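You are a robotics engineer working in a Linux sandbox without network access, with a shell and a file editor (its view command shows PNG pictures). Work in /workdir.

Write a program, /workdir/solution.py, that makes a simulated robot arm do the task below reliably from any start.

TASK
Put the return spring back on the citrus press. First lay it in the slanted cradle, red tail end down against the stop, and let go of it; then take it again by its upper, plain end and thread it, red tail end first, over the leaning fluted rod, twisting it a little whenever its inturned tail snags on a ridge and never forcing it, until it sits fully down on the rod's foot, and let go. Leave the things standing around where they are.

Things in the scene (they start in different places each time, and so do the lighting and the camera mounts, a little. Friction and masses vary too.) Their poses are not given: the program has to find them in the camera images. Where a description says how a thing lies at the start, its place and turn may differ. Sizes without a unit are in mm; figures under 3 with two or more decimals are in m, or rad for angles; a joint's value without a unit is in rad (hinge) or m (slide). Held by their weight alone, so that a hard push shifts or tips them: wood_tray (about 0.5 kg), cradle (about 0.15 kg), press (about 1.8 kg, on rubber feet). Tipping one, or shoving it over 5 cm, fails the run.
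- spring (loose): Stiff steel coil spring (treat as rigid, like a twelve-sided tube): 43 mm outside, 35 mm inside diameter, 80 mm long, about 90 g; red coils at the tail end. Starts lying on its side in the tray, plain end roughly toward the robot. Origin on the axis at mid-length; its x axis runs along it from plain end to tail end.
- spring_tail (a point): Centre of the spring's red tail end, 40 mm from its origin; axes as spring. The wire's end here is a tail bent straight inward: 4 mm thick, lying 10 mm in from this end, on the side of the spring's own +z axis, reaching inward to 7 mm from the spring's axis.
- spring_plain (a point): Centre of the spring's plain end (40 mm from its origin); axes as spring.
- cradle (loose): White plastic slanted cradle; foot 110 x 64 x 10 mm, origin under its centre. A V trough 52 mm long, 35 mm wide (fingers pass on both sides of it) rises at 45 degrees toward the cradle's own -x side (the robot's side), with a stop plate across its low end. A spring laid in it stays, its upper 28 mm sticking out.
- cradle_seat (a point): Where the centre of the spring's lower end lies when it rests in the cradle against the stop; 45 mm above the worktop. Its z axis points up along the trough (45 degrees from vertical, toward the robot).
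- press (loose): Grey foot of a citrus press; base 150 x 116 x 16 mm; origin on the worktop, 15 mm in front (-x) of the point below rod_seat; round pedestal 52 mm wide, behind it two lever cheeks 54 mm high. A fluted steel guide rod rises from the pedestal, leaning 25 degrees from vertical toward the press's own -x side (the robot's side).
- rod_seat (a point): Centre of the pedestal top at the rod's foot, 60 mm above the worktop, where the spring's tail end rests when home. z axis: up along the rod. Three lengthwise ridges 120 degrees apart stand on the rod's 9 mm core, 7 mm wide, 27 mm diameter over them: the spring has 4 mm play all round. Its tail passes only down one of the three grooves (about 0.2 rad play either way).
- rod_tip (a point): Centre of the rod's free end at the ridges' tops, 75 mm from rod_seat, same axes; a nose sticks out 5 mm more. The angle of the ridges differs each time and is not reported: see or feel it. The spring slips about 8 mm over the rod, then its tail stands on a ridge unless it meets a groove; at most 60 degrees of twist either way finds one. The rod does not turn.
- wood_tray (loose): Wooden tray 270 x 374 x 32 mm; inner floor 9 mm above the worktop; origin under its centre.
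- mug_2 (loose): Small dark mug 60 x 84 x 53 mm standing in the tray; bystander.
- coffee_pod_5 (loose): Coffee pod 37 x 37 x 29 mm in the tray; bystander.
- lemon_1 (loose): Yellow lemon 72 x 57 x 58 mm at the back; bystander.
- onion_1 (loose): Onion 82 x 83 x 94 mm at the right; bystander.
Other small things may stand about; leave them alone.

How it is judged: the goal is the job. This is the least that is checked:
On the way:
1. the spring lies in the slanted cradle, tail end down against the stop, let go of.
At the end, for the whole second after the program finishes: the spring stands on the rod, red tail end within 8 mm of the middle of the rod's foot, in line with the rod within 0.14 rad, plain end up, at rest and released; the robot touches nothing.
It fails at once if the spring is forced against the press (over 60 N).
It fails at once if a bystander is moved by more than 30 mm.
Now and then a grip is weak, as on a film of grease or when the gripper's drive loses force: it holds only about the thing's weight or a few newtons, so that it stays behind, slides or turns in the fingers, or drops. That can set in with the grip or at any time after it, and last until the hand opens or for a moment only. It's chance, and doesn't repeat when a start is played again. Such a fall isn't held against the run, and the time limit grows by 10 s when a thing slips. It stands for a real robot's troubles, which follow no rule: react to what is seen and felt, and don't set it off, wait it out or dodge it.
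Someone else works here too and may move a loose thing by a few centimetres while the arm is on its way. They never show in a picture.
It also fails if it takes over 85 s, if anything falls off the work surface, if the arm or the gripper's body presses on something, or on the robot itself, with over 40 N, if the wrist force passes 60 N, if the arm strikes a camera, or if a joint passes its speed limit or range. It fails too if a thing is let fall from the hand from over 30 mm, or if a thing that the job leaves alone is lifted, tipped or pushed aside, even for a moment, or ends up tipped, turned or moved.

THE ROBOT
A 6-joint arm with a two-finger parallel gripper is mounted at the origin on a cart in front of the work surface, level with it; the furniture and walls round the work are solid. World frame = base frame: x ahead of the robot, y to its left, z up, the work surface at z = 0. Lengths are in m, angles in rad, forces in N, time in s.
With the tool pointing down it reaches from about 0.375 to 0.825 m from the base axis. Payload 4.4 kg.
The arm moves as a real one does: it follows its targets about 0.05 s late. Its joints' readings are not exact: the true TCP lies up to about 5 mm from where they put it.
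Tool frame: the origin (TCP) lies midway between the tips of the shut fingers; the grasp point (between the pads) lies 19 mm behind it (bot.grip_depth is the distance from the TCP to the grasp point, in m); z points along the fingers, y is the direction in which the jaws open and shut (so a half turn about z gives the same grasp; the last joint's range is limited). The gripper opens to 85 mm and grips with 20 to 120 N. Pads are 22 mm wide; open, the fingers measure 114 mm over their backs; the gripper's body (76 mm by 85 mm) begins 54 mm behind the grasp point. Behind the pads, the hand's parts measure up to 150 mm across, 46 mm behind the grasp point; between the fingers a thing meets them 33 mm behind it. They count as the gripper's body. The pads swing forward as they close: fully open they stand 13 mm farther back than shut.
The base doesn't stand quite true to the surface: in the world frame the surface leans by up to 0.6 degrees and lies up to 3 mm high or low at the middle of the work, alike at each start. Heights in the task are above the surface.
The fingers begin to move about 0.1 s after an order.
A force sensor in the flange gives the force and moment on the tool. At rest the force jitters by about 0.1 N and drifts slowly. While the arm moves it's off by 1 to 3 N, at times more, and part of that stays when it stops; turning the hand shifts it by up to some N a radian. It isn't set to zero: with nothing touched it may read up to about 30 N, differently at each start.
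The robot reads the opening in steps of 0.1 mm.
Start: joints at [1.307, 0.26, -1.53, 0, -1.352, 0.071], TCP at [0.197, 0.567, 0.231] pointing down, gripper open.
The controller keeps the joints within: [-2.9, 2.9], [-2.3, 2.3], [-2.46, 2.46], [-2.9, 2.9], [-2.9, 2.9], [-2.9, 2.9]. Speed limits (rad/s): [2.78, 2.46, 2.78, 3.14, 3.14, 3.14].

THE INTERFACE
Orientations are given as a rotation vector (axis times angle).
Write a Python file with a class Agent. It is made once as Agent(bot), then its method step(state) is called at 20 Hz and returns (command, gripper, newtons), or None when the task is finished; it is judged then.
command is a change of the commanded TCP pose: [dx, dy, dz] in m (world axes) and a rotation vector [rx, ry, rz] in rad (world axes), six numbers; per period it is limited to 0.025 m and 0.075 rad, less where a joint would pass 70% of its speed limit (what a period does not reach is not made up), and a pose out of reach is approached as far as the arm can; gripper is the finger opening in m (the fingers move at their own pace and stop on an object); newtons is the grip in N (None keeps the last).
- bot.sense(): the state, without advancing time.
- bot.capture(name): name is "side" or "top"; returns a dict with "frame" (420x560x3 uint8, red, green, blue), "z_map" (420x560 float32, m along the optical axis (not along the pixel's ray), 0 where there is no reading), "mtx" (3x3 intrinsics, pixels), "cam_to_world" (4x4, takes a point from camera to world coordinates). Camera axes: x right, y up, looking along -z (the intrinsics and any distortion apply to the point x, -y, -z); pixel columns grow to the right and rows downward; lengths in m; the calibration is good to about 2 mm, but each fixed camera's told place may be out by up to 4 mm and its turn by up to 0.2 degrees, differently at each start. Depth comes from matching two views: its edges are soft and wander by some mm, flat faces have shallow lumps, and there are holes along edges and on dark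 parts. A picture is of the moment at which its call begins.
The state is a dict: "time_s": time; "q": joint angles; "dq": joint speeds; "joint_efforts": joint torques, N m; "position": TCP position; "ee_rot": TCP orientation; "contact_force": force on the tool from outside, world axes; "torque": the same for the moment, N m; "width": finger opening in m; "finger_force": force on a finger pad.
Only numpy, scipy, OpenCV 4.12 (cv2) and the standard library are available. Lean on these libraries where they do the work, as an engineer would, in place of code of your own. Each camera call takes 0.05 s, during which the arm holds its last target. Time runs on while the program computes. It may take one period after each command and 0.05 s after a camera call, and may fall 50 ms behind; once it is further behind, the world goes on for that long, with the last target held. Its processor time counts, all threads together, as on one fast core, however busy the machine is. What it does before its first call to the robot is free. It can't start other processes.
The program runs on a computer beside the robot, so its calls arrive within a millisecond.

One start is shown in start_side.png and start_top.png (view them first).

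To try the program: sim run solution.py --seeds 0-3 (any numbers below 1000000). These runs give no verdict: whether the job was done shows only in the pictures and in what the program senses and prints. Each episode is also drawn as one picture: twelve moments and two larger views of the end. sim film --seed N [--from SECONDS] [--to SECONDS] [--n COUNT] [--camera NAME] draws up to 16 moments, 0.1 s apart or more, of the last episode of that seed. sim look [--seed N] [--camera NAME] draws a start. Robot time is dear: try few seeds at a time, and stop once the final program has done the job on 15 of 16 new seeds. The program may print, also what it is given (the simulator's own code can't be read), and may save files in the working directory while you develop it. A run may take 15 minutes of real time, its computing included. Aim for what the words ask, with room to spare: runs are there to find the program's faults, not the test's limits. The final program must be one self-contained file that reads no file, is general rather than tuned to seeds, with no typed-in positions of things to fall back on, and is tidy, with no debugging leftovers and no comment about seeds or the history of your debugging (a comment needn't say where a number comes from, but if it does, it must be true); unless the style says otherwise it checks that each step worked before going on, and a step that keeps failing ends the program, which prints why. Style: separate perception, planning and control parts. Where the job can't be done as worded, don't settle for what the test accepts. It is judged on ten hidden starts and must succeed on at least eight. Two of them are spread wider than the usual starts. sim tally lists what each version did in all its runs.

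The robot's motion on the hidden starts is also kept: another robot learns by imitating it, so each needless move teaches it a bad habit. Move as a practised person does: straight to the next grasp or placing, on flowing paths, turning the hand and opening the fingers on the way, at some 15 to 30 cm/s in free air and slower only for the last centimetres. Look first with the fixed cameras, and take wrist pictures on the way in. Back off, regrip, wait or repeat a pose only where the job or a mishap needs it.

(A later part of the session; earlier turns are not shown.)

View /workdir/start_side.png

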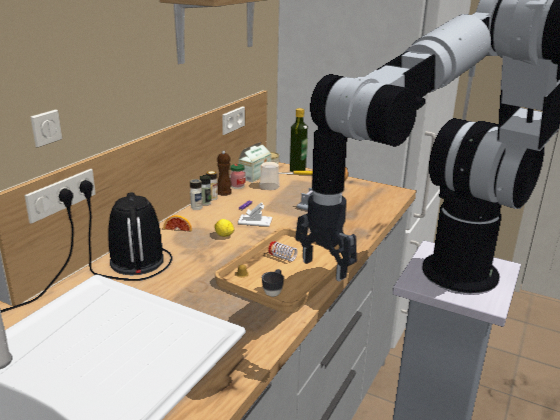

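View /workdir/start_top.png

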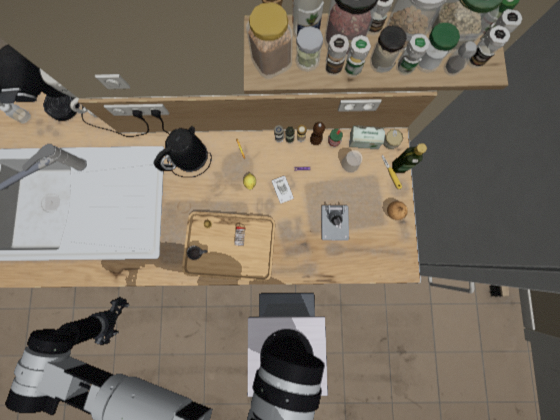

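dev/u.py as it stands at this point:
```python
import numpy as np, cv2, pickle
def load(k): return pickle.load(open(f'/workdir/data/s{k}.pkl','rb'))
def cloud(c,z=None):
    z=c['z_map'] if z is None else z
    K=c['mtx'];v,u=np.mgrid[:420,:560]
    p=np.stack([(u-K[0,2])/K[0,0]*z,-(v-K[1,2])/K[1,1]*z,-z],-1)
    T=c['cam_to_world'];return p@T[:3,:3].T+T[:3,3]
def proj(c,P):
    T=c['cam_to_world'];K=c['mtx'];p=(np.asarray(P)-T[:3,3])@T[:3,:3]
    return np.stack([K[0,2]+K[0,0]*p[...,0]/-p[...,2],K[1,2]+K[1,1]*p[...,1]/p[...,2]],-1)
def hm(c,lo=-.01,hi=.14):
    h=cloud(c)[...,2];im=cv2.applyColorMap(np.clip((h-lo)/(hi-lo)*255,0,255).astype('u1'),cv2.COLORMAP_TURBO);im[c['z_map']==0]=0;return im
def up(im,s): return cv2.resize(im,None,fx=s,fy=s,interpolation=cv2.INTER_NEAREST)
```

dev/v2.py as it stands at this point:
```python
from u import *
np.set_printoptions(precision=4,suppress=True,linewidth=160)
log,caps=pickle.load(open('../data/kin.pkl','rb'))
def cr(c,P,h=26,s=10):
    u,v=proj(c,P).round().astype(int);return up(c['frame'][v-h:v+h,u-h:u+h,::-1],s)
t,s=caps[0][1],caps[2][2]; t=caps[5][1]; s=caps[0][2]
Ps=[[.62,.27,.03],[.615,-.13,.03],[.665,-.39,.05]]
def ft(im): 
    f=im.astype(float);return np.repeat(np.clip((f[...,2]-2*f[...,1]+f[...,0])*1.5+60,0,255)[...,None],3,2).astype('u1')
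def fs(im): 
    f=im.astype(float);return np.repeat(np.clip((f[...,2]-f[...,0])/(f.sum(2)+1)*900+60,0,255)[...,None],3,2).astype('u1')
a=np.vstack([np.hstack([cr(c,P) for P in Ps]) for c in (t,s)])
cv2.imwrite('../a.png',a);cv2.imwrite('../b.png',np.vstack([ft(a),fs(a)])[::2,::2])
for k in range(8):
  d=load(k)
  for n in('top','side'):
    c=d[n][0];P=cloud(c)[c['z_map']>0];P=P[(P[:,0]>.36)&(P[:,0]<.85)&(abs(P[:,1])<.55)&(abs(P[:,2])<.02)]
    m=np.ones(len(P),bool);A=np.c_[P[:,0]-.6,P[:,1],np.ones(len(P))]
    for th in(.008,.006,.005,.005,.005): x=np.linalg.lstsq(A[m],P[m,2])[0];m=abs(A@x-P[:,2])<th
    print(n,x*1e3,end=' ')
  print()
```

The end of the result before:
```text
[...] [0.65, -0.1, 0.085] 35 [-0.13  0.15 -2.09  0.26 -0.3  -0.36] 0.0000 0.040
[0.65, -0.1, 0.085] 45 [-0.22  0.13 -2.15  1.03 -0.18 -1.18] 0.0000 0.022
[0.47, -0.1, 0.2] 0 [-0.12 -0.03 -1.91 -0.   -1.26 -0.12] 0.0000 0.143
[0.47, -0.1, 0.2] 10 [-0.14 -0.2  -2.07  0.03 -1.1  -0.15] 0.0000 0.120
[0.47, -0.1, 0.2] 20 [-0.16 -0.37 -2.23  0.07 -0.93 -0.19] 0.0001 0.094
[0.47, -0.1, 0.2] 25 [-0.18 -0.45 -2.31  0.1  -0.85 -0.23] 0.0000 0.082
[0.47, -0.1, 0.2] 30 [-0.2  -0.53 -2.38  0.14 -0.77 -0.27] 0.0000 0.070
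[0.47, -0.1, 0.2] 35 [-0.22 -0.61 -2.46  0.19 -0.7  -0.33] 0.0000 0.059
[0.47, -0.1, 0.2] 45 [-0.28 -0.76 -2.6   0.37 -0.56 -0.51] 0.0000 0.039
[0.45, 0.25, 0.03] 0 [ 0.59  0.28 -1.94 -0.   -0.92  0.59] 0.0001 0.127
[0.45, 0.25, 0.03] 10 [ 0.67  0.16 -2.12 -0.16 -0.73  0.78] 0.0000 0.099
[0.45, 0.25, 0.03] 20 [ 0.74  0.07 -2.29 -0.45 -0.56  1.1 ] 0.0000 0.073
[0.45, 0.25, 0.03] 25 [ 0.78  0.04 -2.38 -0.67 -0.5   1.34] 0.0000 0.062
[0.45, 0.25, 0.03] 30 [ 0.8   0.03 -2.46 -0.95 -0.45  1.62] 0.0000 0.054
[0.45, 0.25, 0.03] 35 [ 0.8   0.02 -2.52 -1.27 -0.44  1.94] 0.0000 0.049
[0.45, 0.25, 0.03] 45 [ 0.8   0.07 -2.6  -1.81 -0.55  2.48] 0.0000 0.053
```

```bash
cd /workdir/dev; cat > per.py <<'E'
import cv2, numpy as np
from dataclasses import dataclass
from scipy.ndimage import map_coordinates
from scipy.optimize import least_squares
from scipy.spatial.transform import Rotation
cv2.setNumThreads(1)
UP=np.array([0,0,1.])
def unit(v): return v/np.linalg.norm(v,axis=-1,keepdims=True)
def heading(yaw): return np.array([np.cos(yaw),np.sin(yaw),0.])
def sample(img,px): return map_coordinates(img,[px[...,1],px[...,0]],order=1,mode='nearest')

class View:
    def __init__(self,name,shot,shift=(0,0)):
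        self.name=name
        K,T=shot['mtx'],shot['cam_to_world']
        self.eye=T[:3,3]; self.rot=T[:3,:3]*[1,-1,-1]; self.focal=np.diag(K)[:2]; self.centre=K[:2,2]+shift
        self.depth=shot['z_map']
        r,g,b=cv2.split(shot['frame'].astype(np.float32))
        self.light=r+g+b; self.warmth=(r-b)/(self.light+10); self.red=r-2*g+b
        rows,cols=self.depth.shape
        u=((np.arange(cols)-self.centre[0])/self.focal[0]).astype(np.float32); v=((np.arange(rows)-self.centre[1])/self.focal[1]).astype(np.float32)
        k=self.rot[2].astype(np.float32)
        self.height=np.where(self.depth>0,np.float32(self.eye[2])+self.depth*(k[0]*u+k[1]*v[:,None]+k[2]),np.float32(-1))
        table=(np.abs(self.height[::3,::3])<.012)
        self.wood=np.median(self.warmth[::3,::3][table]); self.wood=np.percentile(self.warmth[::3,::3][table],60)
        self.dark=self.light<.25*np.median(self.light[::3,::3][table])
        self.hidden=cv2.dilate((self.dark|(self.height>.17)).astype(np.uint8),np.ones((3,3),np.uint8))>0
    def project(self,P):
        p=(P-self.eye)@self.rot; return p[...,:2]/p[...,2:]*self.focal+self.centre
    def rays(self,px):
        xy=(px-self.centre)/self.focal; return np.concatenate([xy,np.ones_like(xy[...,:1])],-1)@self.rot.T
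    def at_height(self,px,z):
        d=self.rays(px); return self.eye+d*((z-self.eye[2])/d[...,2])[...,None]
    def cloud(self,mask):
        v,u=np.nonzero(mask&(self.depth>0)); return self.eye+self.rays(np.c_[u,v])*self.depth[v,u,None]
    def cells(self,px):
        px=np.rint(px).astype(int); return np.clip(px[...,1],0,self.depth.shape[0]-1),np.clip(px[...,0],0,self.depth.shape[1]-1)

def in_reach(P):
    r=np.hypot(P[...,0],P[...,1]); return (P[...,0]>.3)&(r<.9)&(np.abs(P[...,1])<.65)
class Table:
    def __init__(self,top):
        P=top.cloud((np.abs(top.height)<.02)&(top.warmth>.5*top.wood)); P=P[in_reach(P)][::3]
        A=np.c_[P[:,:2],np.ones(len(P))]; keep=np.ones(len(P),bool)
        for tol in (.008,.006,.005,.005,.005,.005):
            self.coef=np.linalg.lstsq(A[keep],P[keep,2],rcond=None)[0]; keep=np.abs(A@self.coef-P[:,2])<tol
    def z(self,P): return P[...,:2]@self.coef[:2]+self.coef[2]

class Plate:
    def __init__(self,table,size):
        self.table=table; self.size=np.array(size); pts=[];nrm=[]
        for k in (0,1):
            t=np.arange(-size[1-k]/2+.007,size[1-k]/2-.0069,.004); t-=t.mean()
            for s in (-1,1):
                p=np.zeros((len(t),2));p[:,k]=s*size[k]/2;p[:,1-k]=t;n=np.zeros_like(p);n[:,k]=s;pts.append(p);nrm.append(n)
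        self.pts=np.vstack([p for p in pts])@[1,1j]; self.nrm=np.vstack(nrm)@[1,1j]
    def outline(self,view,pose,out=0.,step=1):
        pose=np.asarray(pose); c=(pose[...,0]+1j*pose[...,1])[...,None]; e=np.exp(1j*pose[...,2])[...,None]
        n=self.nrm[::step]*e; p=c+self.pts[::step]*e+out*n
        facing=((view.eye[0]+1j*view.eye[1]-p)*n.conj()).real>0
        P=np.stack([p.real,p.imag,np.where(facing,0,self.size[2])],-1); P[...,2]+=self.table.z(P)
        return view.project(P)
    def edges(self,view,pose):
        px=self.outline(view,pose); tan=np.gradient(px,axis=0)
        out=self.outline(view,pose,.001)-px
        c=np.array(pose,float); 
        along=self.nrm*1j*np.exp(1j*pose[2]); P=view.at_height(px,0.); t=unit(view.project(P+.001*np.c_[along.real,along.imag,0*along.real])-px)
        n=t[:,::-1]*[1,-1]; n*=np.sign((n*out).sum(1))[:,None]
        s=np.linspace(-2.5,2.5,11); line=px[:,None]+s[:,None]*n[:,None]
        w=sample(view.warmth,line); lo,hi=w[:,:2].mean(1),w[:,-2:].mean(1)
        clear=~view.hidden[view.cells(line)].any(1)
        ok=clear&(lo<.3*view.wood)&(hi>.5*view.wood)&(hi<2*view.wood)
        inside=np.clip((hi[:,None]-w)/np.maximum(hi-lo,1e-3)[:,None],0,1)
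        off=np.trapezoid(inside,s,axis=1)-2.5
        return ok,px+off[:,None]*n,n,clear
    def refine(self,views,pose):
        for _ in range(3):
            E=[self.edges(v,pose) for v in views]
            f=lambda x:np.concatenate([((self.outline(v,x)-p)*n).sum(1)[ok] for v,(ok,p,n,_) in zip(views,E)])
            r=least_squares(f,pose,loss='soft_l1',f_scale=.4,x_scale=[.001,.001,.02],max_nfev=5);pose=r.x
        return pose,r.fun,E
    def search(self,views,poses):
        score=0
        for v in views:
            cool=np.where(v.hidden,np.nan,v.warmth<.4*v.wood)
            a=cool[v.cells(self.outline(v,poses,-.007,3))];b=cool[v.cells(self.outline(v,poses,.007,3))]
            score=score+np.nan_to_num(a*(2-b)-1).mean(1)
        return poses[score.argmax()],score.max()
    def find(self,top):
        m=(top.warmth<.4*top.wood)&(top.height<.16)&((top.height>-.02)|(top.depth==0))
        m=cv2.erode(m.astype(np.uint8),np.ones((9,9),np.uint8))>0; m[::2]=False;m[:,::2]=False
        v,u=np.nonzero(m&(top.height>.025));P=top.at_height(np.c_[u,v],self.size[2]);P=P[in_reach(P)]
        yaws=np.arange(-1.2,1.21,.1)
        return self.search([top],np.c_[np.repeat(P[:,:2],len(yaws),0),np.tile(yaws,len(P))])
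E
cat > t1.py <<'E'
from u import *
from per import *
import time
np.set_printoptions(precision=2,suppress=True,linewidth=160)
log,caps=pickle.load(open('../data/kin.pkl','rb'))
sets=[(load(k)['top'][0],load(k)['side'][0]) for k in range(8)]+[(caps[5][1],caps[i][2]) for i in (1,2)]
ims=[]
for t,s in sets:
    t0=time.time();top=View('top',t);side=View('side',s);t1=time.time();T=Table(top);row=[]
    for size in((.11,.064,.01),(.15,.116,.016)):
        p=Plate(T,size);t2=time.time();x,sc=p.find(top);t3=time.time();x,r,E=p.refine([top],x);t4=time.time()
        sh=np.zeros(2);c0=side.centre.copy()
        for i in range(5):
            side.centre=c0+sh;ok,q,n,cl=p.edges(side,x)
            if ok.sum()<5:break
            e=((q-p.outline(side,x))*n).sum(1)[ok];rr=least_squares(lambda d:n[ok]@d-e,[0,0],loss='soft_l1',f_scale=.4);sh+=rr.x
        print(x*[1e3,1e3,1],'sc %.2f n %d/%d rms %.2f'%(sc,len(r),len(p.pts),r.std()),'side',sh,ok.sum(),'%.2f'%rr.fun.std(),np.array([t1-t0,t3-t2,t4-t3])*1e3, 'edges',np.array([np.mean(r[np.isclose(p.nrm[E[0][0]],k)]) for k in(1,-1,1j,-1j)]))
        im=up(s['frame'][...,::-1].copy(),6)
        for a,o in zip(p.outline(side,x),ok): cv2.circle(im,tuple(((a+.5)*6).astype(int)),1,(0,255,0) if o else (0,0,255),-1)
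        u,v=(side.project(np.r_[x[:2],.03])*6).astype(int);row.append(im[v-130:v+130,u-190:u+190]);side.centre=c0
    ims.append(np.hstack(row))
cv2.imwrite('../a.png',np.vstack([np.hstack(ims[i:i+2]) for i in range(0,10,2)]))
E
python3 t1.py 2>&1 | grep -v -i warn
```

View /workdir/a.png

```text
  return _methods._mean(a, axis=axis, dtype=dtype,
  ret = ret.dtype.type(ret / rcount)
[618.57 -56.85   0.24] sc 1.00 n 76/76 rms 0.08 side [ 0.64 -0.9 ] 63 0.20 [11.61 31.07  6.5 ] edges [ 0.04  0.04 -0.   -0.  ]
[ 512.66 -185.18   -0.09] sc 1.00 n 122/122 rms 0.11 side [ 2.3  -1.48] 19 0.43 [11.61 39.86  6.17] edges [0.26 0.24 0.31 0.32]
[ 640.56 -129.82   -0.14] sc 1.00 n 76/76 rms 0.08 side [ 0.22 -0.75] 62 0.18 [ 3.32 11.75  6.4 ] edges [-0.14 -0.13 -0.18 -0.18]
[ 514.64 -241.51   -0.13] sc 0.90 n 122/122 rms 0.10 side [-0.91 -0.41] 30 0.53 [ 3.32 29.91  6.49] edges [0.26 0.25 0.29 0.28]
[ 518.68 -261.8    -0.21] sc 1.00 n 76/76 rms 0.08 side [0. 0.] 0 0.53 [ 7.67 10.33  6.03] edges [-0.12 -0.11 -0.09 -0.1 ]
[ 531.46 -102.3     0.19] sc 1.00 n 122/122 rms 0.11 side [-0.87  1.59] 31 0.52 [ 7.67 15.74  5.74] edges [0.2  0.2  0.17 0.18]
[ 553.4  -121.51   -0.05] sc 0.96 n 76/76 rms 0.07 side [-292.51  -65.67] 0 0.24 [ 5.02 10.55  5.73] edges [-0.24 -0.24 -0.17 -0.17]
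[ 615.12 -364.37    0.1 ] sc 1.00 n 122/122 rms 0.17 side [-2.58  0.87] 28 0.48 [ 5.02 19.47  5.4 ] edges [0.12 0.12 0.42 0.41]
[ 480.33 -168.79    0.09] sc 1.00 n 76/76 rms 0.11 side [0. 0.] 0 0.48 [3.21 7.86 5.8 ] edges [-0.2  -0.21 -0.11 -0.11]
[ 663.58 -151.47   -0.08] sc 0.95 n 122/122 rms 0.18 side [-0.9  -2.64] 90 0.77 [ 3.21 12.78  5.74] edges [0.52 0.39 0.28 0.29]
[577.44 -31.81   0.  ] sc 1.00 n 76/76 rms 0.10 side [-0.72 -0.28] 46 0.32 [3.21 9.38 5.24] edges [-0.04 -0.04 -0.08 -0.08]
[ 644.12 -230.72    0.14] sc 1.00 n 122/122 rms 0.12 side [-1.27 -1.18] 65 0.82 [ 3.21 14.61  6.01] edges [0.17 0.17 0.3  0.3 ]
[479.89 -70.93  -0.04] sc 1.00 n 76/76 rms 0.13 side [0. 0.] 0 0.82 [3.2  6.71 5.76] edges [-0.23 -0.2  -0.09 -0.1 ]
[ 381.05 -619.8    -0.01] sc 0.24 n 56/122 rms 0.49 side [1076.95  204.24] 0 0.18 [ 3.2  10.17  5.89] edges [ nan 0.07 0.    nan]
[ 490.09 -152.06    0.16] sc 1.00 n 76/76 rms 0.11 side [0. 0.] 0 0.18 [3.3  9.64 6.6 ] edges [-0.28 -0.26 -0.17 -0.17]
[527.91  -8.1    0.2 ] sc 1.00 n 122/122 rms 0.10 side [-4454.87  6486.97] 0 0.36 [ 3.3  14.7   5.59] edges [0.24 0.23 0.1  0.1 ]
Traceback (most recent call last):
  File "/workdir/dev/t1.py", line 21, in <module>
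    ims.append(np.hstack(row))
               ~~~~~~~~~^^^^^
ValueError: all the input array dimensions except for the concatenation axis must match exactly, but along dimension 0, the array at index 0 has size 260 and the array at index 1 has size 0
```

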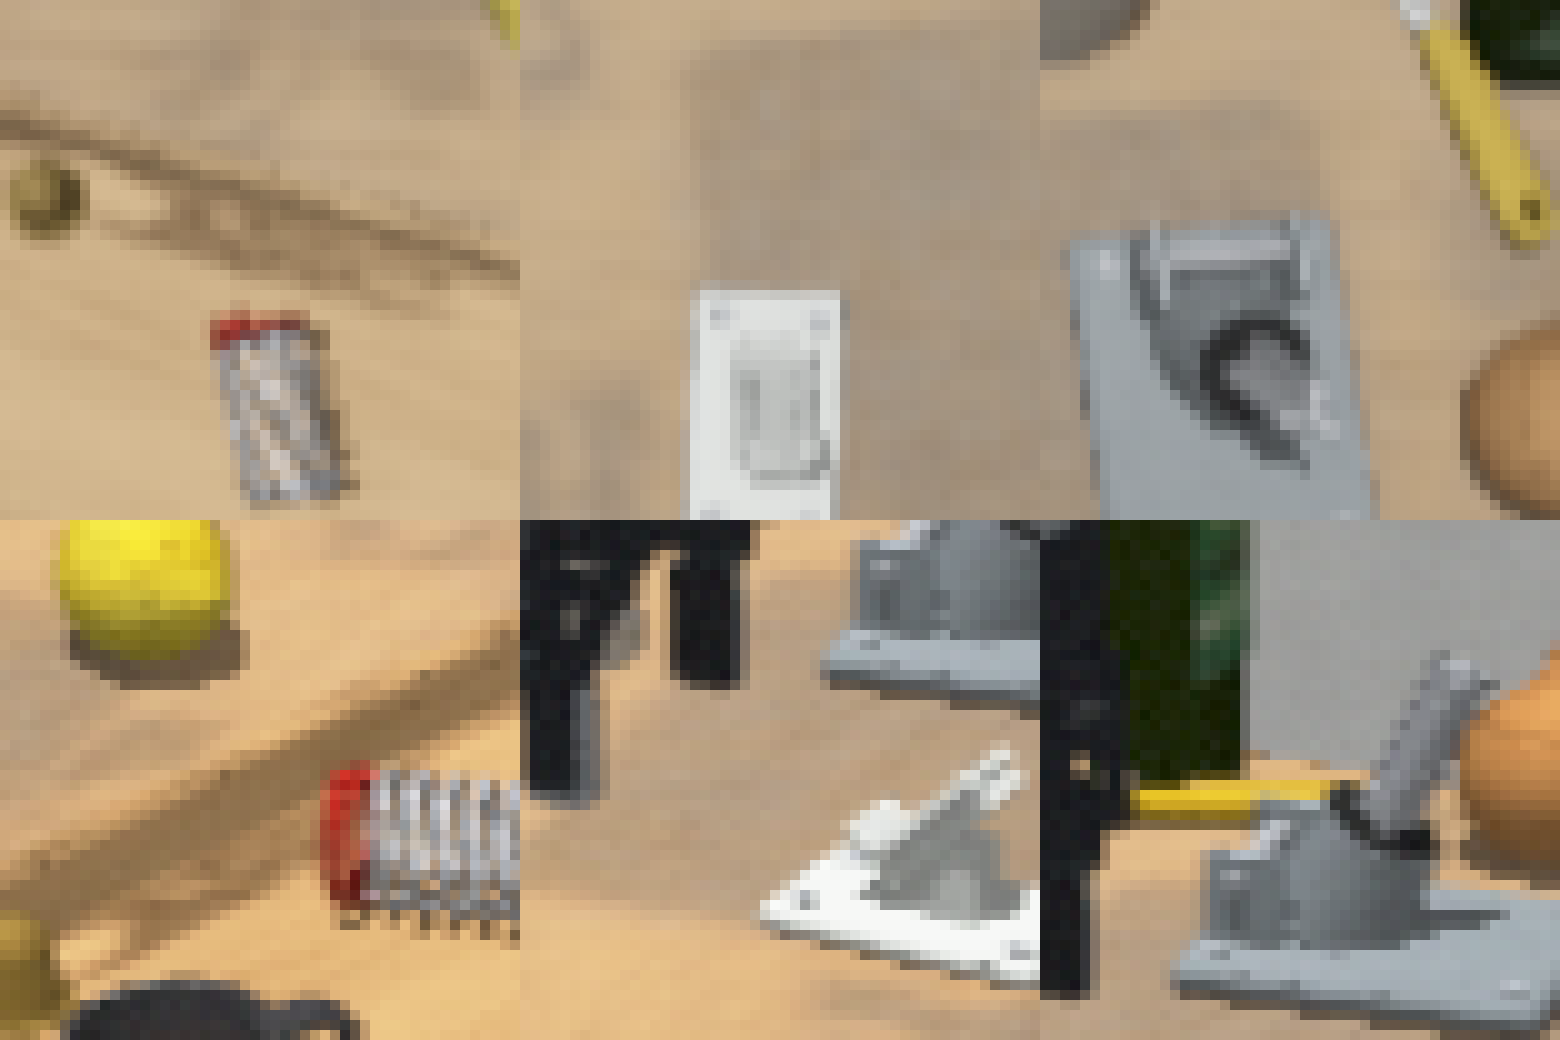

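```bash
cd /workdir/dev; python3 - <<'E'
s=open('per.py').read()
s=s.replace("m=cv2.erode(m.astype(np.uint8),np.ones((9,9),np.uint8))>0;","m=cv2.blur(m.astype(np.float32),(11,11))>.8;")
s=s.replace("        off=np.trapezoid","        L=sample(view.light,line)+1; a=inside/L[:,:2].mean(1)[:,None]; inside=a/(a+(1-inside)/L[:,-2:].mean(1)[:,None])\n        off=np.trapezoid")
open('per.py','w').write(s)
s=open('t1.py').read()
s=s.replace("if ok.sum()<5:break","if ok.sum()<25:break").replace("'%.2f'%rr.fun.std()","'%.2f'%rr.fun.std(),np.array([np.median(rr.fun[np.isclose(p.nrm[ok],k)]) for k in(1,-1,1j,-1j)]) if ok.sum()==len(rr.fun) else ''")
open('t1.py','w').write(s)
E
python3 -W ignore t1.py 2>&1
```

View /workdir/a.png

```text
[618.58 -56.67   0.23] sc 1.00 n 76/76 rms 0.08 side [ 0.68 -0.97] 63 0.25 [0.58 0.52 0.23 0.88] [ 5.82 26.71  6.5 ] edges [0.14 0.13 0.06 0.06]
[ 512.69 -185.18   -0.09] sc 1.00 n 122/122 rms 0.10 side [ 1.68 -0.81] 21 0.56  [ 5.82 38.51  5.69] edges [0.26 0.25 0.31 0.32]
[ 640.54 -129.75   -0.14] sc 1.00 n 76/76 rms 0.08 side [ 0.29 -0.82] 62 0.21 [0.34 0.38 0.18 0.67] [ 3.1  16.23  5.54] edges [ 0.    0.01 -0.06 -0.06]
[ 514.77 -241.55   -0.13] sc 0.90 n 122/122 rms 0.09 side [-0.91 -0.41] 30 0.55 [0.89 0.48 1.58 0.06] [ 3.1  41.22  6.48] edges [0.3  0.28 0.32 0.31]
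[ 518.63 -261.91   -0.22] sc 1.00 n 76/76 rms 0.07 side [0. 0.] 0 0.55  [ 3.07 13.02  6.02] edges [0.01 0.01 0.02 0.02]
[ 531.61 -102.43    0.19] sc 1.00 n 122/122 rms 0.11 side [-0.83  1.57] 31 0.53 [-0.04   nan -0.01   nan] [ 3.07 22.24  5.9 ] edges [0.21 0.21 0.16 0.16]
[ 553.44 -121.51   -0.05] sc 0.96 n 76/76 rms 0.06 side [0. 0.] 14 0.53  [ 3.4  13.37  5.85] edges [-0.1  -0.09 -0.07 -0.07]
[ 615.14 -364.43    0.1 ] sc 1.00 n 122/122 rms 0.16 side [-2.93  0.85] 27 0.42 [-0.06   nan -0.01 -0.05] [ 3.4  24.58  6.32] edges [0.15 0.15 0.43 0.42]
[ 480.34 -168.81    0.09] sc 1.00 n 76/76 rms 0.10 side [0. 0.] 0 0.42  [3.13 9.21 5.65] edges [-0.11 -0.12 -0.03 -0.03]
[ 663.67 -151.41   -0.08] sc 0.95 n 122/122 rms 0.19 side [-0.86 -2.43] 89 0.66 [1.3  0.1  0.28 1.5 ] [ 3.13 15.18  5.39] edges [0.51 0.37 0.27 0.28]
[577.52 -31.82   0.  ] sc 1.00 n 76/76 rms 0.10 side [-0.51 -0.35] 47 0.38 [-0.04   nan  0.18  1.05] [ 3.04 11.65  5.22] edges [ 0.03  0.03 -0.03 -0.03]
[ 644.25 -230.72    0.14] sc 1.00 n 122/122 rms 0.13 side [-1.31 -1.16] 64 0.83 [-0.01   nan  0.19  1.59] [ 3.04 19.34  5.97] edges [0.18 0.18 0.33 0.32]
[480.   -70.94  -0.04] sc 1.00 n 76/76 rms 0.12 side [0. 0.] 0 0.83  [3.26 9.82 5.57] edges [-0.12 -0.11 -0.01 -0.02]
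[ 596.11 -213.52    0.  ] sc 1.00 n 122/122 rms 0.11 side [ 2.1  -0.38] 31 0.26 [ 0.14   nan -0.     nan] [ 3.26 16.3   6.13] edges [0.27 0.24 0.37 0.37]
[ 490.15 -152.08    0.16] sc 1.00 n 76/76 rms 0.10 side [0. 0.] 0 0.26  [3.1  9.74 5.71] edges [-0.15 -0.14 -0.07 -0.07]
[528.04  -8.05   0.2 ] sc 1.00 n 122/122 rms 0.09 side [0. 0.] 19 0.26  [ 3.1  15.74  5.57] edges [0.24 0.24 0.11 0.11]
[ 553.4  -121.48   -0.05] sc 0.96 n 76/76 rms 0.07 side [1.07 2.31] 62 0.25 [0.4  0.31 0.18 0.71] [ 3.08 12.79  5.85] edges [-0.1  -0.1  -0.06 -0.06]
[ 615.17 -364.46    0.1 ] sc 1.00 n 122/122 rms 0.17 side [0.11 1.47] 78 0.50 [ nan 0.01 0.22 1.29] [ 3.08 20.56  5.39] edges [0.16 0.15 0.44 0.43]
[ 553.4  -121.48   -0.05] sc 0.96 n 76/76 rms 0.07 side [1.09 2.32] 61 0.27 [0.49 0.37 0.17 0.85] [ 3.15 12.72  5.9 ] edges [-0.1  -0.1  -0.06 -0.06]
[ 615.17 -364.46    0.1 ] sc 1.00 n 122/122 rms 0.17 side [0.17 1.49] 98 0.70 [ 0.16 -0.    0.2   1.36] [ 3.15 22.02  5.47] edges [0.16 0.15 0.44 0.43]
```

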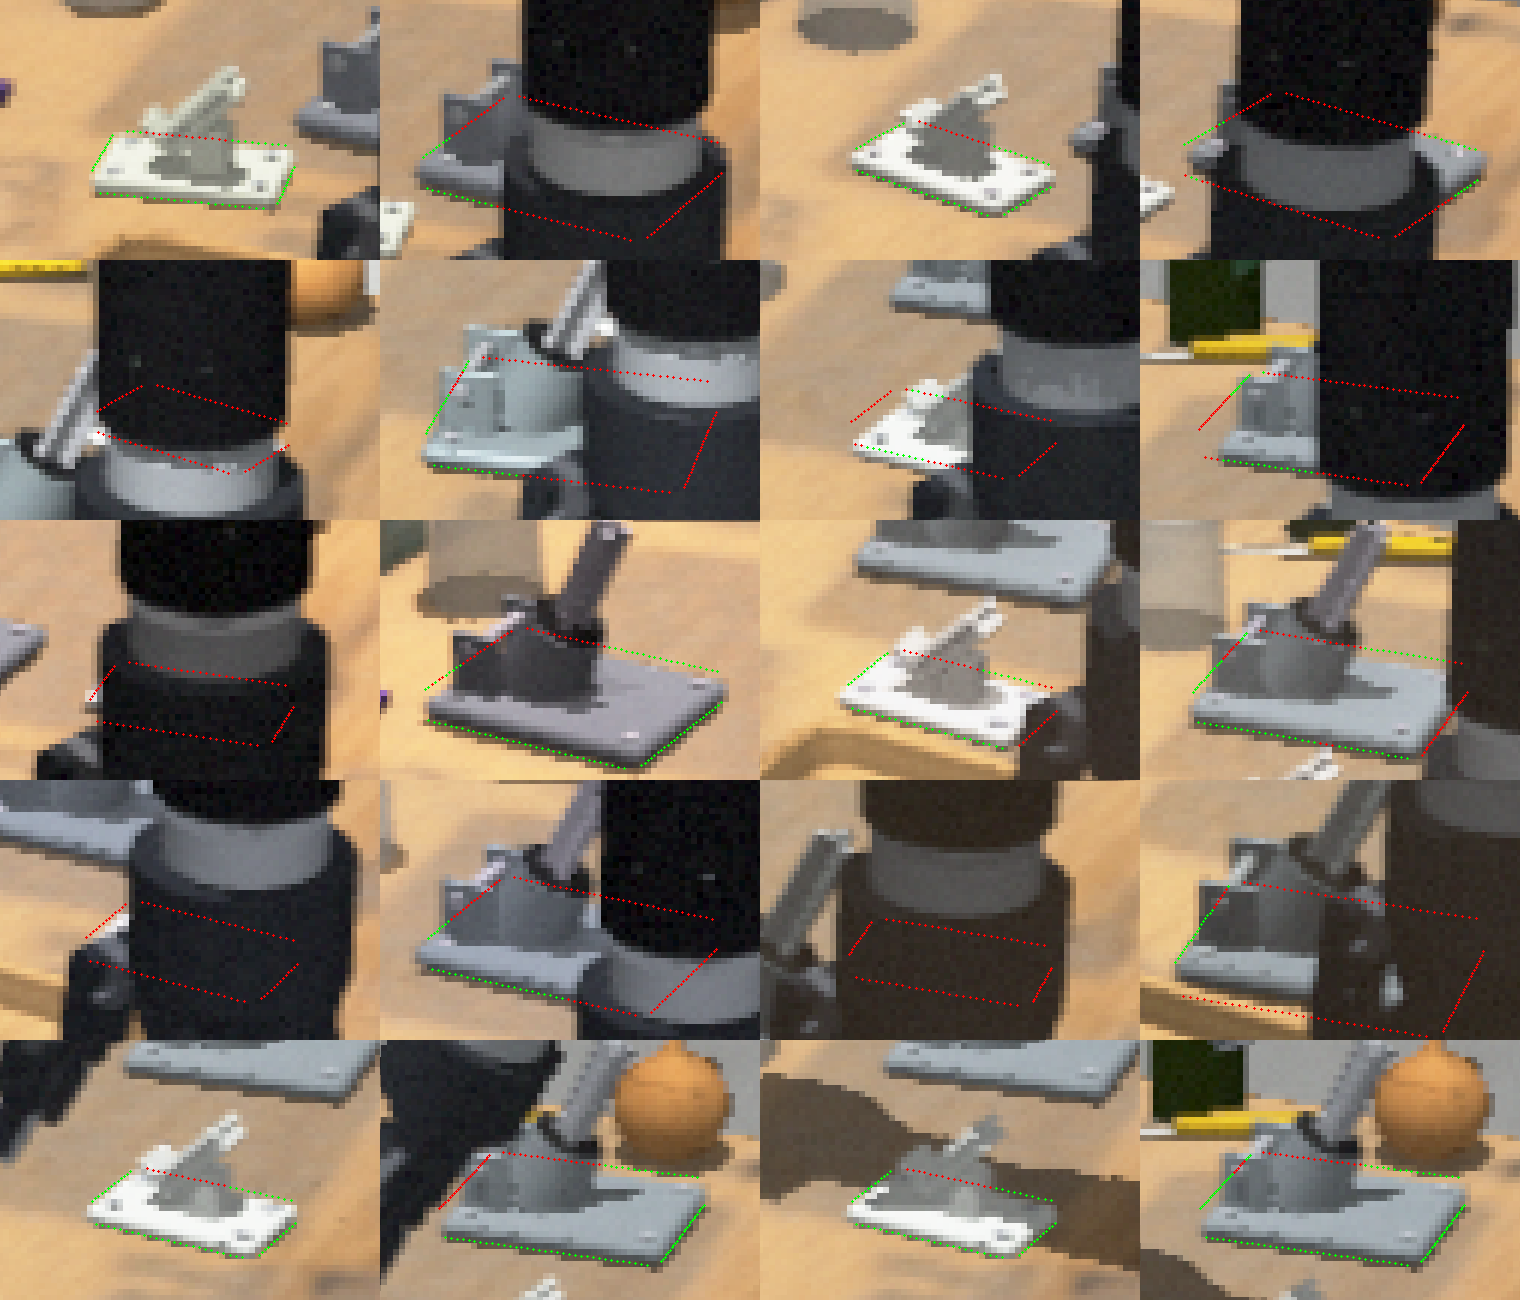

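```bash
cd /workdir/dev; cat > ft.py <<'E'
from u import *
from scipy.spatial.transform import Rotation as R
np.set_printoptions(precision=3,suppress=True,linewidth=160)
log,caps=pickle.load(open('../data/kin.pkl','rb'))
Ro=R.from_rotvec([l[0]['ee_rot'] for l in log]).as_matrix();F=np.array([l[0]['contact_force'] for l in log]);T=np.array([l[0]['torque'] for l in log]);dq=np.array([l[0]['dq'] for l in log])
N=len(F);A=np.concatenate([Ro,np.tile(np.eye(3),(N,1,1))],2);x=np.linalg.lstsq(A.reshape(-1,6),F.ravel())[0];rf=F-A@x;print(x,rf.std(0))
B=np.concatenate([Ro,np.cross(Ro.transpose(0,2,1),[0,0,-1]).transpose(0,2,1),np.tile(np.eye(3),(N,1,1))],2);y=np.linalg.lstsq(B.reshape(-1,9),T.ravel())[0];rt=T-B@y;print(y,rt.std(0))
for i in list(range(40,125))+list(range(240,300)):
    s,p,r=log[i];print('%.2f %.2f'%(s['time_s'],abs(dq[i]).max()),(s['position']-p)*1e3,(R.from_rotvec(s['ee_rot'])*R.from_rotvec(r).inv()).as_rotvec()*1e3,rf[i],rt[i])
E
python3 ft.py
```

```text
[  8.919  -1.435   0.923   2.737  -0.193 -13.506] [0.535 0.558 0.493]
[ 0.056  0.295  0.07   0.029 -0.154  1.164  0.001 -0.091 -0.038] [0.016 0.016 0.012]
2.00 0.37 [-10.264   2.649   1.218] [-0.107  0.337 20.051] [-0.055 -0.24  -0.116] [ 0.003 -0.007 -0.004]
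2.05 0.35 [-9.694  2.251  1.119] [-0.16   0.423 18.169] [ 1.456 -0.081  0.098] [-0.02  -0.031  0.006]
2.10 0.32 [-9.086  1.817  1.068] [-0.176  0.455 16.204] [-0.206 -0.141  0.602] [-0.019 -0.008 -0.015]
2.15 0.29 [-8.494  1.313  0.993] [-0.209  0.505 14.118] [-0.616  0.536 -0.583] [-0.012 -0.019  0.001]
2.20 0.25 [-7.69   0.964  1.024] [-0.084  0.315 12.088] [-1.241 -0.348 -0.153] [-0.019  0.013  0.017]
2.25 0.21 [-6.474  0.893  1.219] [ 0.228 -0.289 10.192] [ 0.245 -0.33   0.655] [-0.015 -0.001 -0.006]
2.30 0.18 [-5.029  0.983  1.379] [ 0.547 -0.898  8.364] [-0.039  0.724  0.471] [ 0.012 -0.016  0.008]
2.35 0.14 [-3.567  1.015  1.342] [ 0.67  -1.185  6.46 ] [ 0.376 -0.396 -0.49 ] [-0.027 -0.035  0.011]
2.40 0.11 [-2.3    0.883  1.033] [ 0.569 -0.985  4.439] [ 0.225 -0.053 -0.608] [-0.018 -0.035 -0.019]
2.45 0.08 [-1.307  0.505  0.494] [ 0.223 -0.33   2.255] [ 0.15   0.374 -0.218] [-0.015 -0.032  0.003]
2.50 0.05 [-0.551 -0.076 -0.128] [-0.185  0.519 -0.148] [ 0.143 -0.412 -0.524] [-0.027 -0.019 -0.008]
2.55 0.02 [-0.249 -0.373 -0.596] [-0.525  1.213 -1.336] [ 0.211 -0.311 -0.285] [-0.026 -0.038 -0.004]
2.60 0.00 [-0.263 -0.365 -0.682] [-0.593  1.349 -1.367] [0.071 0.088 0.254] [ 0.008 -0.01  -0.002]
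2.65 0.00 [-0.272 -0.365 -0.689] [-0.597  1.363 -1.37 ] [ 0.334  0.035 -0.019] [ 0.024 -0.008  0.004]
2.70 0.00 [-0.277 -0.374 -0.704] [-0.597  1.398 -1.409] [ 0.171  0.146 -0.087] [-0.013 -0.031  0.   ]
2.75 0.00 [-0.269 -0.366 -0.696] [-0.585  1.372 -1.392] [-0.107  0.019 -0.034] [ 0.001 -0.015 -0.006]
2.80 0.00 [-0.275 -0.383 -0.704] [-0.618  1.392 -1.395] [ 0.229  0.007 -0.073] [-0.004 -0.017 -0.007]
2.85 0.00 [-0.272 -0.378 -0.7  ] [-0.6    1.377 -1.408] [-0.042 -0.059 -0.123] [ 0.019 -0.014  0.   ]
2.90 0.00 [-0.273 -0.364 -0.7  ] [-0.592  1.376 -1.392] [ 0.26  -0.072 -0.101] [ 0.002 -0.01   0.003]
2.95 0.00 [-0.273 -0.378 -0.701] [-0.606  1.385 -1.386] [ 0.064  0.033 -0.146] [ 0.011 -0.007  0.008]
3.00 0.00 [-0.275 -0.378 -0.703] [-0.614  1.396 -1.389] [ 0.15  -0.235 -0.097] [-0.015 -0.001  0.007]
3.05 0.00 [-0.271 -0.368 -0.7  ] [-0.6    1.372 -1.385] [ 0.188 -0.026 -0.136] [-0.    -0.004 -0.001]
3.10 0.00 [-0.271 -0.371 -0.696] [-0.595  1.379 -1.389] [ 0.152  0.116 -0.068] [0.028 0.    0.013]
3.25 0.00 [-0.272 -0.369 -0.684] [-0.595  2.99  -1.384] [ 0.203 -0.066 -0.094] [ 0.001 -0.004 -0.004]
3.30 0.08 [ 0.518  0.044 -0.402] [ 0.646  5.241 -2.2  ] [-0.368 -0.303 -0.888] [ 0.004  0.01  -0.017]
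3.35 0.13 [2.713 0.781 0.887] [ 2.072  5.256 -3.059] [-0.314 -1.015 -0.021] [-0.004  0.007 -0.008]
3.40 0.19 [5.139 1.56  2.566] [ 3.045  4.294 -3.086] [-0.113 -0.235  0.509] [ 0.01  -0.016  0.014]
3.45 0.24 [6.238 2.078 3.406] [ 3.567  4.937 -2.925] [0.182 0.135 0.728] [ 0.007 -0.06   0.009]
3.50 0.33 [5.775 2.12  3.23 ] [ 3.305  7.476 -2.475] [ 0.616  0.597 -0.208] [ 0.028 -0.019  0.006]
3.55 0.40 [4.36  1.725 2.484] [ 2.479 10.906 -1.945] [ 0.318 -0.421 -0.796] [-0.012 -0.011  0.011]
3.60 0.42 [2.925 1.313 1.932] [ 1.926 13.923 -1.525] [-0.471 -0.193 -1.291] [-0.012  0.014  0.001]
3.65 0.42 [2.16  1.116 1.977] [ 1.981 15.577 -1.33 ] [-0.333  0.033 -0.666] [-0.003  0.019  0.006]
3.70 0.43 [2.029 1.138 2.522] [ 2.459 16.076 -1.219] [ 0.095 -0.239 -0.055] [-0.003 -0.015 -0.001]
3.75 0.45 [2.246 1.324 3.271] [ 3.187 16.001 -1.175] [ 0.105  0.135 -0.648] [-0.005 -0.013  0.011]
3.80 0.47 [2.508 1.523 3.941] [ 3.843 15.891 -1.194] [ 0.417 -0.404  0.299] [ 0.014 -0.019  0.004]
3.85 0.49 [2.666 1.663 4.38 ] [ 4.316 15.947 -1.189] [ 0.404 -0.285  0.244] [-0.007 -0.005  0.005]
3.90 0.50 [2.686 1.748 4.622] [ 4.618 16.114 -1.15 ] [ 0.385 -0.363 -0.696] [ 0.012 -0.002  0.002]
3.95 0.52 [2.578 1.765 4.709] [ 4.794 16.33  -1.132] [ 0.053  0.239 -0.356] [ 0.003 -0.012  0.015]
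4.00 0.52 [2.427 1.763 4.763] [ 4.94  16.356 -1.079] [-0.511  0.587 -0.196] [-0.001 -0.012  0.02 ]
4.05 0.52 [2.273 1.774 4.834] [ 5.117 16.129 -0.975] [ 0.233  0.091 -0.138] [ 0.018 -0.003  0.007]
4.10 0.51 [2.118 1.781 4.919] [ 5.31  15.66  -0.883] [ 0.342 -0.481 -0.162] [ 0.012  0.001 -0.018]
4.15 0.50 [1.995 1.814 5.062] [ 5.547 14.859 -0.732] [ 0.206 -0.044 -0.151] [ 0.02  -0.009  0.012]
4.20 0.48 [1.857 1.837 5.174] [ 5.779 13.893 -0.577] [ 0.506 -0.295  0.421] [ 0.01  -0.014  0.008]
4.25 0.49 [1.723 1.866 5.284] [ 5.999 12.7   -0.395] [ 0.57  -0.543  0.398] [ 0.014 -0.019 -0.027]
4.30 0.48 [1.578 1.887 5.361] [ 6.172 11.318 -0.182] [ 0.468 -0.177 -0.219] [ 0.008  0.007 -0.001]
4.35 0.47 [1.409 1.887 5.375] [6.256 9.808 0.054] [ 0.029 -0.642 -0.855] [-0.005  0.003 -0.017]
4.40 0.45 [1.227 1.88  5.347] [6.295 8.125 0.322] [-0.467  0.16  -0.121] [0.006 0.003 0.003]
4.45 0.42 [1.037 1.846 5.266] [6.244 6.287 0.592] [ 0.513  0.171 -0.513] [-0.004  0.001 -0.014]
4.50 0.37 [0.851 1.808 5.181] [6.186 4.217 0.875] [ 0.267 -0.152 -0.089] [ 0.024 -0.007 -0.007]
4.55 0.32 [0.639 1.739 5.028] [6.003 2.019 1.18 ] [ 0.445  0.473 -0.252] [ 0.024  0.02  -0.018]
4.60 0.25 [0.44  1.666 4.864] [ 5.765 -0.405  1.477] [ 0.254  0.241 -0.032] [ 0.018  0.009 -0.033]
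4.65 0.18 [0.242 1.486 4.569] [ 5.193 -2.824  1.703] [ 0.086 -0.035 -0.234] [-0.007  0.037 -0.018]
4.70 0.09 [0.034 1.245 4.04 ] [ 4.361 -5.055  1.819] [-0.195 -0.06   0.276] [ 0.032 -0.005  0.009]
4.75 0.02 [-0.109  1.004  3.481] [ 3.641 -5.881  1.649] [-0.196 -0.462 -0.503] [-0.004  0.039 -0.023]
4.80 0.01 [-0.084  0.993  3.406] [ 3.636 -5.855  1.415] [-0.003 -0.026 -0.292] [0.008 0.009 0.004]
4.85 0.02 [-0.177  0.92   2.978] [ 3.191 -5.194  1.313] [ 0.189 -0.41  -0.129] [ 0.012 -0.004 -0.011]
4.90 0.03 [-0.34   0.79   2.254] [ 2.358 -4.085  1.293] [ 0.253 -0.061  0.045] [ 0.001 -0.003  0.004]
4.95 0.03 [-0.528  0.662  1.394] [ 1.346 -2.767  1.328] [ 0.222  0.228 -0.25 ] [ 0.009  0.004 -0.015]
5.00 0.03 [-0.722  0.513  0.507] [ 0.318 -1.413  1.331] [ 0.029 -0.215 -0.088] [ 0.007 -0.006  0.002]
5.05 0.03 [-0.892  0.384 -0.246] [-0.551 -0.255  1.311] [ 0.032 -0.173  0.101] [ 0.006 -0.005 -0.015]
5.10 0.02 [-1.008  0.287 -0.779] [-1.195  0.561  1.316] [-0.263 -0.092 -0.214] [ 0.01  -0.014 -0.01 ]
5.15 0.01 [-1.071  0.237 -1.078] [-1.544  1.019  1.32 ] [-0.44  -0.251 -0.153] [ 0.     0.008 -0.016]
5.20 0.00 [-1.108  0.215 -1.195] [-1.664  1.21   1.298] [-0.337 -0.306  0.039] [ 0.006  0.004 -0.003]
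5.25 0.00 [-1.098  0.22  -1.183] [-1.658  1.18   1.316] [-0.338 -0.537  0.247] [0.001 0.024 0.002]
5.30 0.00 [-1.091  0.222 -1.17 ] [-1.641  1.162  1.312] [-0.084 -0.157  0.148] [-0.005 -0.006 -0.013]
5.45 0.00 [-1.154  0.584 -1.197] [-1.783  0.088  1.089] [-0.182 -0.219  0.348] [-0.005  0.002 -0.   ]
5.50 0.12 [-1.135  1.497 -1.11 ] [-2.522 -3.302  0.891] [-0.764 -0.136 -0.357] [0.029 0.044 0.002]
5.55 0.28 [-0.527  2.575 -0.448] [-6.092 -8.765  6.169] [0.065 0.37  0.815] [ 0.011 -0.009 -0.011]
5.60 0.36 [-0.271  4.428 -0.062] [ -3.665 -12.505   7.32 ] [-0.721  0.442 -0.002] [0.046 0.048 0.026]
5.65 0.47 [0.196 6.014 0.53 ] [ -1.007 -16.318   7.596] [-0.577  0.649  0.354] [ 0.05   0.007 -0.004]
5.70 0.56 [0.312 6.453 0.94 ] [ -1.279 -18.711   7.01 ] [-0.057  0.059  0.045] [0.014 0.015 0.01 ]
5.75 0.65 [0.381 6.824 1.21 ] [ -1.537 -20.877   6.365] [ 0.077 -0.003  0.312] [0.03  0.015 0.006]
5.80 0.73 [0.416 7.176 1.365] [ -1.745 -22.885   5.756] [0.135 0.292 0.056] [ 0.027  0.029 -0.003]
5.85 0.79 [0.397 7.476 1.449] [ -2.019 -24.7     5.143] [ 0.133  0.115 -0.439] [0.024 0.021 0.015]
5.90 0.84 [0.368 7.72  1.516] [ -2.34  -26.399   4.497] [-0.417 -1.097  0.789] [0.009 0.027 0.007]
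5.95 0.88 [0.339 7.932 1.575] [ -2.647 -27.998   3.836] [1.051 0.322 0.48 ] [ 0.015 -0.     0.014]
6.00 0.91 [0.35  8.112 1.692] [ -2.931 -29.616   3.148] [0.972 1.032 0.403] [0.02  0.005 0.011]
6.05 0.93 [0.362 8.264 1.804] [ -3.216 -31.104   2.437] [-0.116  0.375  0.115] [0.027 0.002 0.012]
6.10 0.94 [0.415 8.37  1.939] [ -3.5   -32.555   1.688] [0.21  1.018 0.543] [ 0.043 -0.002  0.002]
6.15 0.93 [0.442 8.444 2.033] [ -3.834 -33.818   0.949] [-0.377  0.709  0.551] [0.039 0.005 0.015]
6.20 0.92 [0.463 8.469 2.083] [ -4.212 -34.909   0.213] [-0.191  0.188  0.402] [ 0.011 -0.013 -0.001]
6.25 0.90 [0.489 8.464 2.105] [ -4.586 -35.858  -0.555] [-0.995 -0.046  0.372] [0.014 0.012 0.003]
6.30 0.87 [0.494 8.42  2.083] [ -5.001 -36.609  -1.289] [-1.318 -0.881  0.058] [ 0.03   0.018 -0.009]
6.35 0.84 [0.481 8.365 1.993] [ -5.431 -37.159  -1.956] [-0.634 -0.197  0.855] [ 0.026 -0.007  0.001]
6.40 0.81 [0.461 8.289 1.886] [ -5.853 -37.546  -2.625] [-0.469  0.285 -0.707] [ 0.004 -0.002 -0.017]
12.40 0.66 [-0.98   0.142 -0.776] [ 13.852   1.379 -31.015] [-0.751  0.382 -0.653] [ 0.01  -0.001  0.012]
12.45 0.70 [-0.982  0.132 -0.774] [ 14.617   1.387 -32.715] [-0.823  0.218  0.595] [ 0.003  0.009 -0.01 ]
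12.50 0.74 [-0.974  0.131 -0.771] [ 15.305   1.371 -34.257] [0.117 0.782 0.196] [-0.006 -0.014 -0.004]
12.55 0.78 [-0.973  0.142 -0.766] [ 15.97    1.36  -35.661] [-0.057  0.715  0.73 ] [ 0.012 -0.015  0.003]
12.60 0.81 [-0.972  0.135 -0.763] [ 16.573   1.353 -36.982] [0.39  0.741 0.521] [ 0.011 -0.004 -0.008]
12.65 0.83 [-0.977  0.13  -0.764] [ 17.082   1.367 -38.116] [0.262 0.28  0.347] [-0.002 -0.001  0.009]
12.70 0.86 [-0.972  0.132 -0.763] [ 17.544   1.354 -39.134] [-0.051 -0.605  0.108] [ 0.011 -0.011 -0.012]
12.75 0.88 [-0.977  0.139 -0.77 ] [ 17.948   1.362 -40.   ] [-0.835 -0.097  0.857] [ 0.005  0.002 -0.   ]
12.80 0.90 [-0.977  0.128 -0.762] [ 18.274   1.36  -40.743] [-0.179  0.429  0.05 ] [-0.01  -0.013 -0.022]
12.85 0.92 [-0.976  0.131 -0.762] [ 18.571   1.364 -41.368] [-0.591  0.062  0.378] [ 0.017 -0.007 -0.009]
12.90 0.93 [-0.973  0.131 -0.767] [ 18.779   1.366 -41.839] [-0.2    0.009 -0.275] [ 0.005 -0.015 -0.004]
12.95 0.94 [-0.97   0.142 -0.758] [ 18.95    1.353 -42.178] [ 0.048 -0.671  0.565] [ 0.006 -0.024 -0.002]
13.00 0.95 [-0.977  0.134 -0.771] [ 19.034   1.369 -42.393] [ 0.379 -0.395  0.416] [ 0.036 -0.025 -0.   ]
13.05 0.96 [-0.98   0.143 -0.777] [ 19.098   1.382 -42.471] [ 0.288 -0.319  0.352] [-0.002 -0.022 -0.009]
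13.10 0.96 [-0.976  0.138 -0.774] [ 19.057   1.378 -42.409] [ 0.277  0.785 -0.412] [ 0.008 -0.009 -0.001]
13.15 0.95 [-0.982  0.141 -0.777] [ 18.987   1.385 -42.24 ] [ 0.83  -0.162 -0.084] [ 0.017 -0.015 -0.018]
13.20 0.95 [-0.972  0.133 -0.771] [ 18.821   1.36  -41.926] [-0.093 -0.065  0.552] [-0.003 -0.013 -0.024]
13.25 0.94 [-0.969  0.137 -0.763] [ 18.624   1.355 -41.472] [-0.059  0.214 -0.142] [ 0.001  0.008 -0.003]
13.30 0.93 [-0.984  0.133 -0.775] [ 18.366   1.378 -40.908] [ 0.636 -0.119 -0.398] [ 0.015 -0.005 -0.006]
13.35 0.92 [-0.967  0.138 -0.754] [ 18.029   1.345 -40.184] [0.817 0.009 0.489] [-0.009 -0.02   0.001]
13.40 0.90 [-0.972  0.139 -0.765] [ 17.665   1.358 -39.369] [-0.1    0.223  0.003] [0.009 0.009 0.023]
13.45 0.88 [-0.976  0.138 -0.767] [ 17.212   1.376 -38.391] [-0.217  0.828  1.158] [0.008 0.008 0.013]
13.50 0.86 [-0.966  0.141 -0.761] [ 16.71    1.359 -37.297] [-0.165  0.511  0.144] [ 0.004 -0.008 -0.016]
13.55 0.83 [-0.978  0.135 -0.771] [ 16.169   1.378 -36.096] [-0.111  0.481  0.05 ] [ 0.004 -0.004  0.   ]
13.60 0.80 [-0.973  0.127 -0.758] [ 15.534   1.354 -34.759] [ 0.01   0.138 -0.356] [-0.003 -0.012  0.002]
13.65 0.77 [-0.977  0.129 -0.77 ] [ 14.87    1.371 -33.289] [-0.507 -0.031 -0.359] [-0.014  0.    -0.008]
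13.70 0.73 [-0.97   0.133 -0.76 ] [ 14.116   1.352 -31.648] [ 0.123 -0.13  -0.06 ] [-0.018 -0.006 -0.002]
13.75 0.69 [-0.978  0.135 -0.769] [ 13.339   1.375 -29.926] [0.127 0.372 0.337] [-0.012 -0.002 -0.016]
13.80 0.65 [-0.965  0.133 -0.752] [ 12.482   1.338 -28.067] [-0.254 -0.69   0.919] [-0.014 -0.027  0.012]
13.85 0.61 [-0.97   0.135 -0.761] [ 11.549   1.357 -26.052] [-0.379  0.286  0.818] [ 0.021 -0.004 -0.   ]
13.90 0.56 [-0.973  0.133 -0.764] [ 10.595   1.366 -23.954] [-0.684 -0.106  0.394] [0.02  0.015 0.007]
13.95 0.51 [-0.978  0.138 -0.772] [  9.574   1.367 -21.695] [-1.073  0.102  0.573] [0.007 0.003 0.023]
14.00 0.46 [-0.968  0.136 -0.76 ] [  8.488   1.358 -19.319] [0.254 0.606 0.745] [-0.011 -0.018  0.008]
14.05 0.40 [-0.973  0.129 -0.765] [  7.314   1.361 -16.801] [-0.219  0.602  0.277] [-0.003 -0.009  0.01 ]
14.10 0.34 [-0.974  0.129 -0.763] [  6.109   1.362 -14.169] [-0.201  0.311  0.972] [-0.006 -0.012  0.004]
14.15 0.28 [-0.974  0.131 -0.769] [  4.84    1.367 -11.376] [-0.048  0.792  0.125] [ 0.024 -0.009  0.005]
14.20 0.22 [-0.983  0.129 -0.773] [ 3.361  1.38  -8.152] [0.036 0.137 0.224] [ 0.016 -0.008 -0.003]
14.25 0.14 [-0.975  0.131 -0.762] [ 1.903  1.368 -4.969] [0.073 0.099 0.315] [ 0.012 -0.014 -0.007]
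14.30 0.07 [-0.972  0.131 -0.759] [ 0.408  1.36  -1.693] [0.022 0.216 0.226] [-0.002  0.006 -0.003]
14.35 0.02 [-0.982  0.133 -0.771] [-0.468  1.386  0.212] [ 0.026 -0.017  0.244] [ 0.003 -0.005 -0.004]
14.40 0.01 [-0.899  0.107 -0.664] [-0.686  1.215  0.577] [ 0.208 -0.363 -0.044] [-0.022  0.001  0.006]
14.45 0.02 [-0.589 -0.017 -0.244] [-1.02   0.593  0.751] [-0.103 -0.047  0.002] [-0.009 -0.012  0.003]
14.50 0.02 [-0.207 -0.17   0.273] [-1.33  -0.175  0.779] [0.108 0.34  0.453] [ 0.009 -0.002 -0.007]
14.55 0.01 [ 0.11  -0.283  0.702] [-1.596 -0.813  0.842] [-0.144 -0.073  0.109] [-0.014  0.015  0.017]
14.60 0.01 [ 0.283 -0.361  0.936] [-1.778 -1.148  0.891] [-0.008  0.07   0.034] [-0.002  0.009  0.009]
14.65 0.00 [ 0.334 -0.378  1.01 ] [-1.819 -1.265  0.916] [-0.071 -0.21  -0.182] [-0.018 -0.01  -0.   ]
14.70 0.00 [ 0.324 -0.374  0.998] [-1.813 -1.234  0.939] [ 0.017 -0.265  0.002] [-0.018 -0.008  0.004]
14.75 0.00 [ 0.329 -0.374  0.996] [-1.838 -1.24   0.968] [-0.179 -0.224 -0.123] [-0.018 -0.005 -0.001]
14.80 0.00 [ 0.334 -0.382  1.011] [-1.852 -1.265  0.968] [-0.119 -0.224 -0.278] [-0.012 -0.014  0.003]
14.85 0.00 [ 0.319 -0.376  0.99 ] [-1.83  -1.224  0.976] [-0.058 -0.289 -0.125] [-0.011 -0.011 -0.004]
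14.90 0.00 [ 0.324 -0.373  0.997] [-1.847 -1.242  0.991] [-0.186 -0.212 -0.149] [0.002 0.004 0.011]
15.05 0.00 [ 0.588 -0.36   0.97 ] [-0.409 -2.088  0.531] [-0.083 -0.172  0.092] [-0.023 -0.013 -0.009]
15.10 0.00 [ 0.858 -1.623  0.918] [-0.403 -2.849  0.509] [ 0.047  0.031 -0.078] [-0.011  0.013 -0.002]
15.15 0.13 [ 1.416 -3.358  0.829] [ 0.517 -4.107 -0.899] [-0.9   -0.424 -0.155] [-0.048 -0.001 -0.006]
15.20 0.15 [ 2.602 -4.586  0.701] [ 3.687 -5.842 -4.864] [-0.087 -1.068  0.064] [-0.051  0.007 -0.004]
15.25 0.21 [ 4.309 -5.66   0.975] [ 4.964 -7.928 -6.265] [ 0.437 -0.094 -0.016] [-0.035 -0.01  -0.021]
15.30 0.24 [ 5.485 -6.981  1.219] [ 3.299 -8.828 -6.014] [ 0.486 -1.202  0.096] [-0.068 -0.068 -0.021]
15.35 0.29 [ 5.239 -7.302  0.744] [ 2.775 -7.145 -4.737] [ 0.649 -1.244 -0.671] [-0.04  -0.025 -0.018]
15.40 0.32 [ 4.499 -7.101  0.088] [ 2.902 -5.724 -3.534] [ 0.202 -0.671  0.442] [-0.019  0.003 -0.009]
15.45 0.36 [ 3.944 -6.943 -0.188] [ 3.008 -5.796 -2.636] [0.633 0.532 0.52 ] [ 0.004  0.008 -0.016]
```

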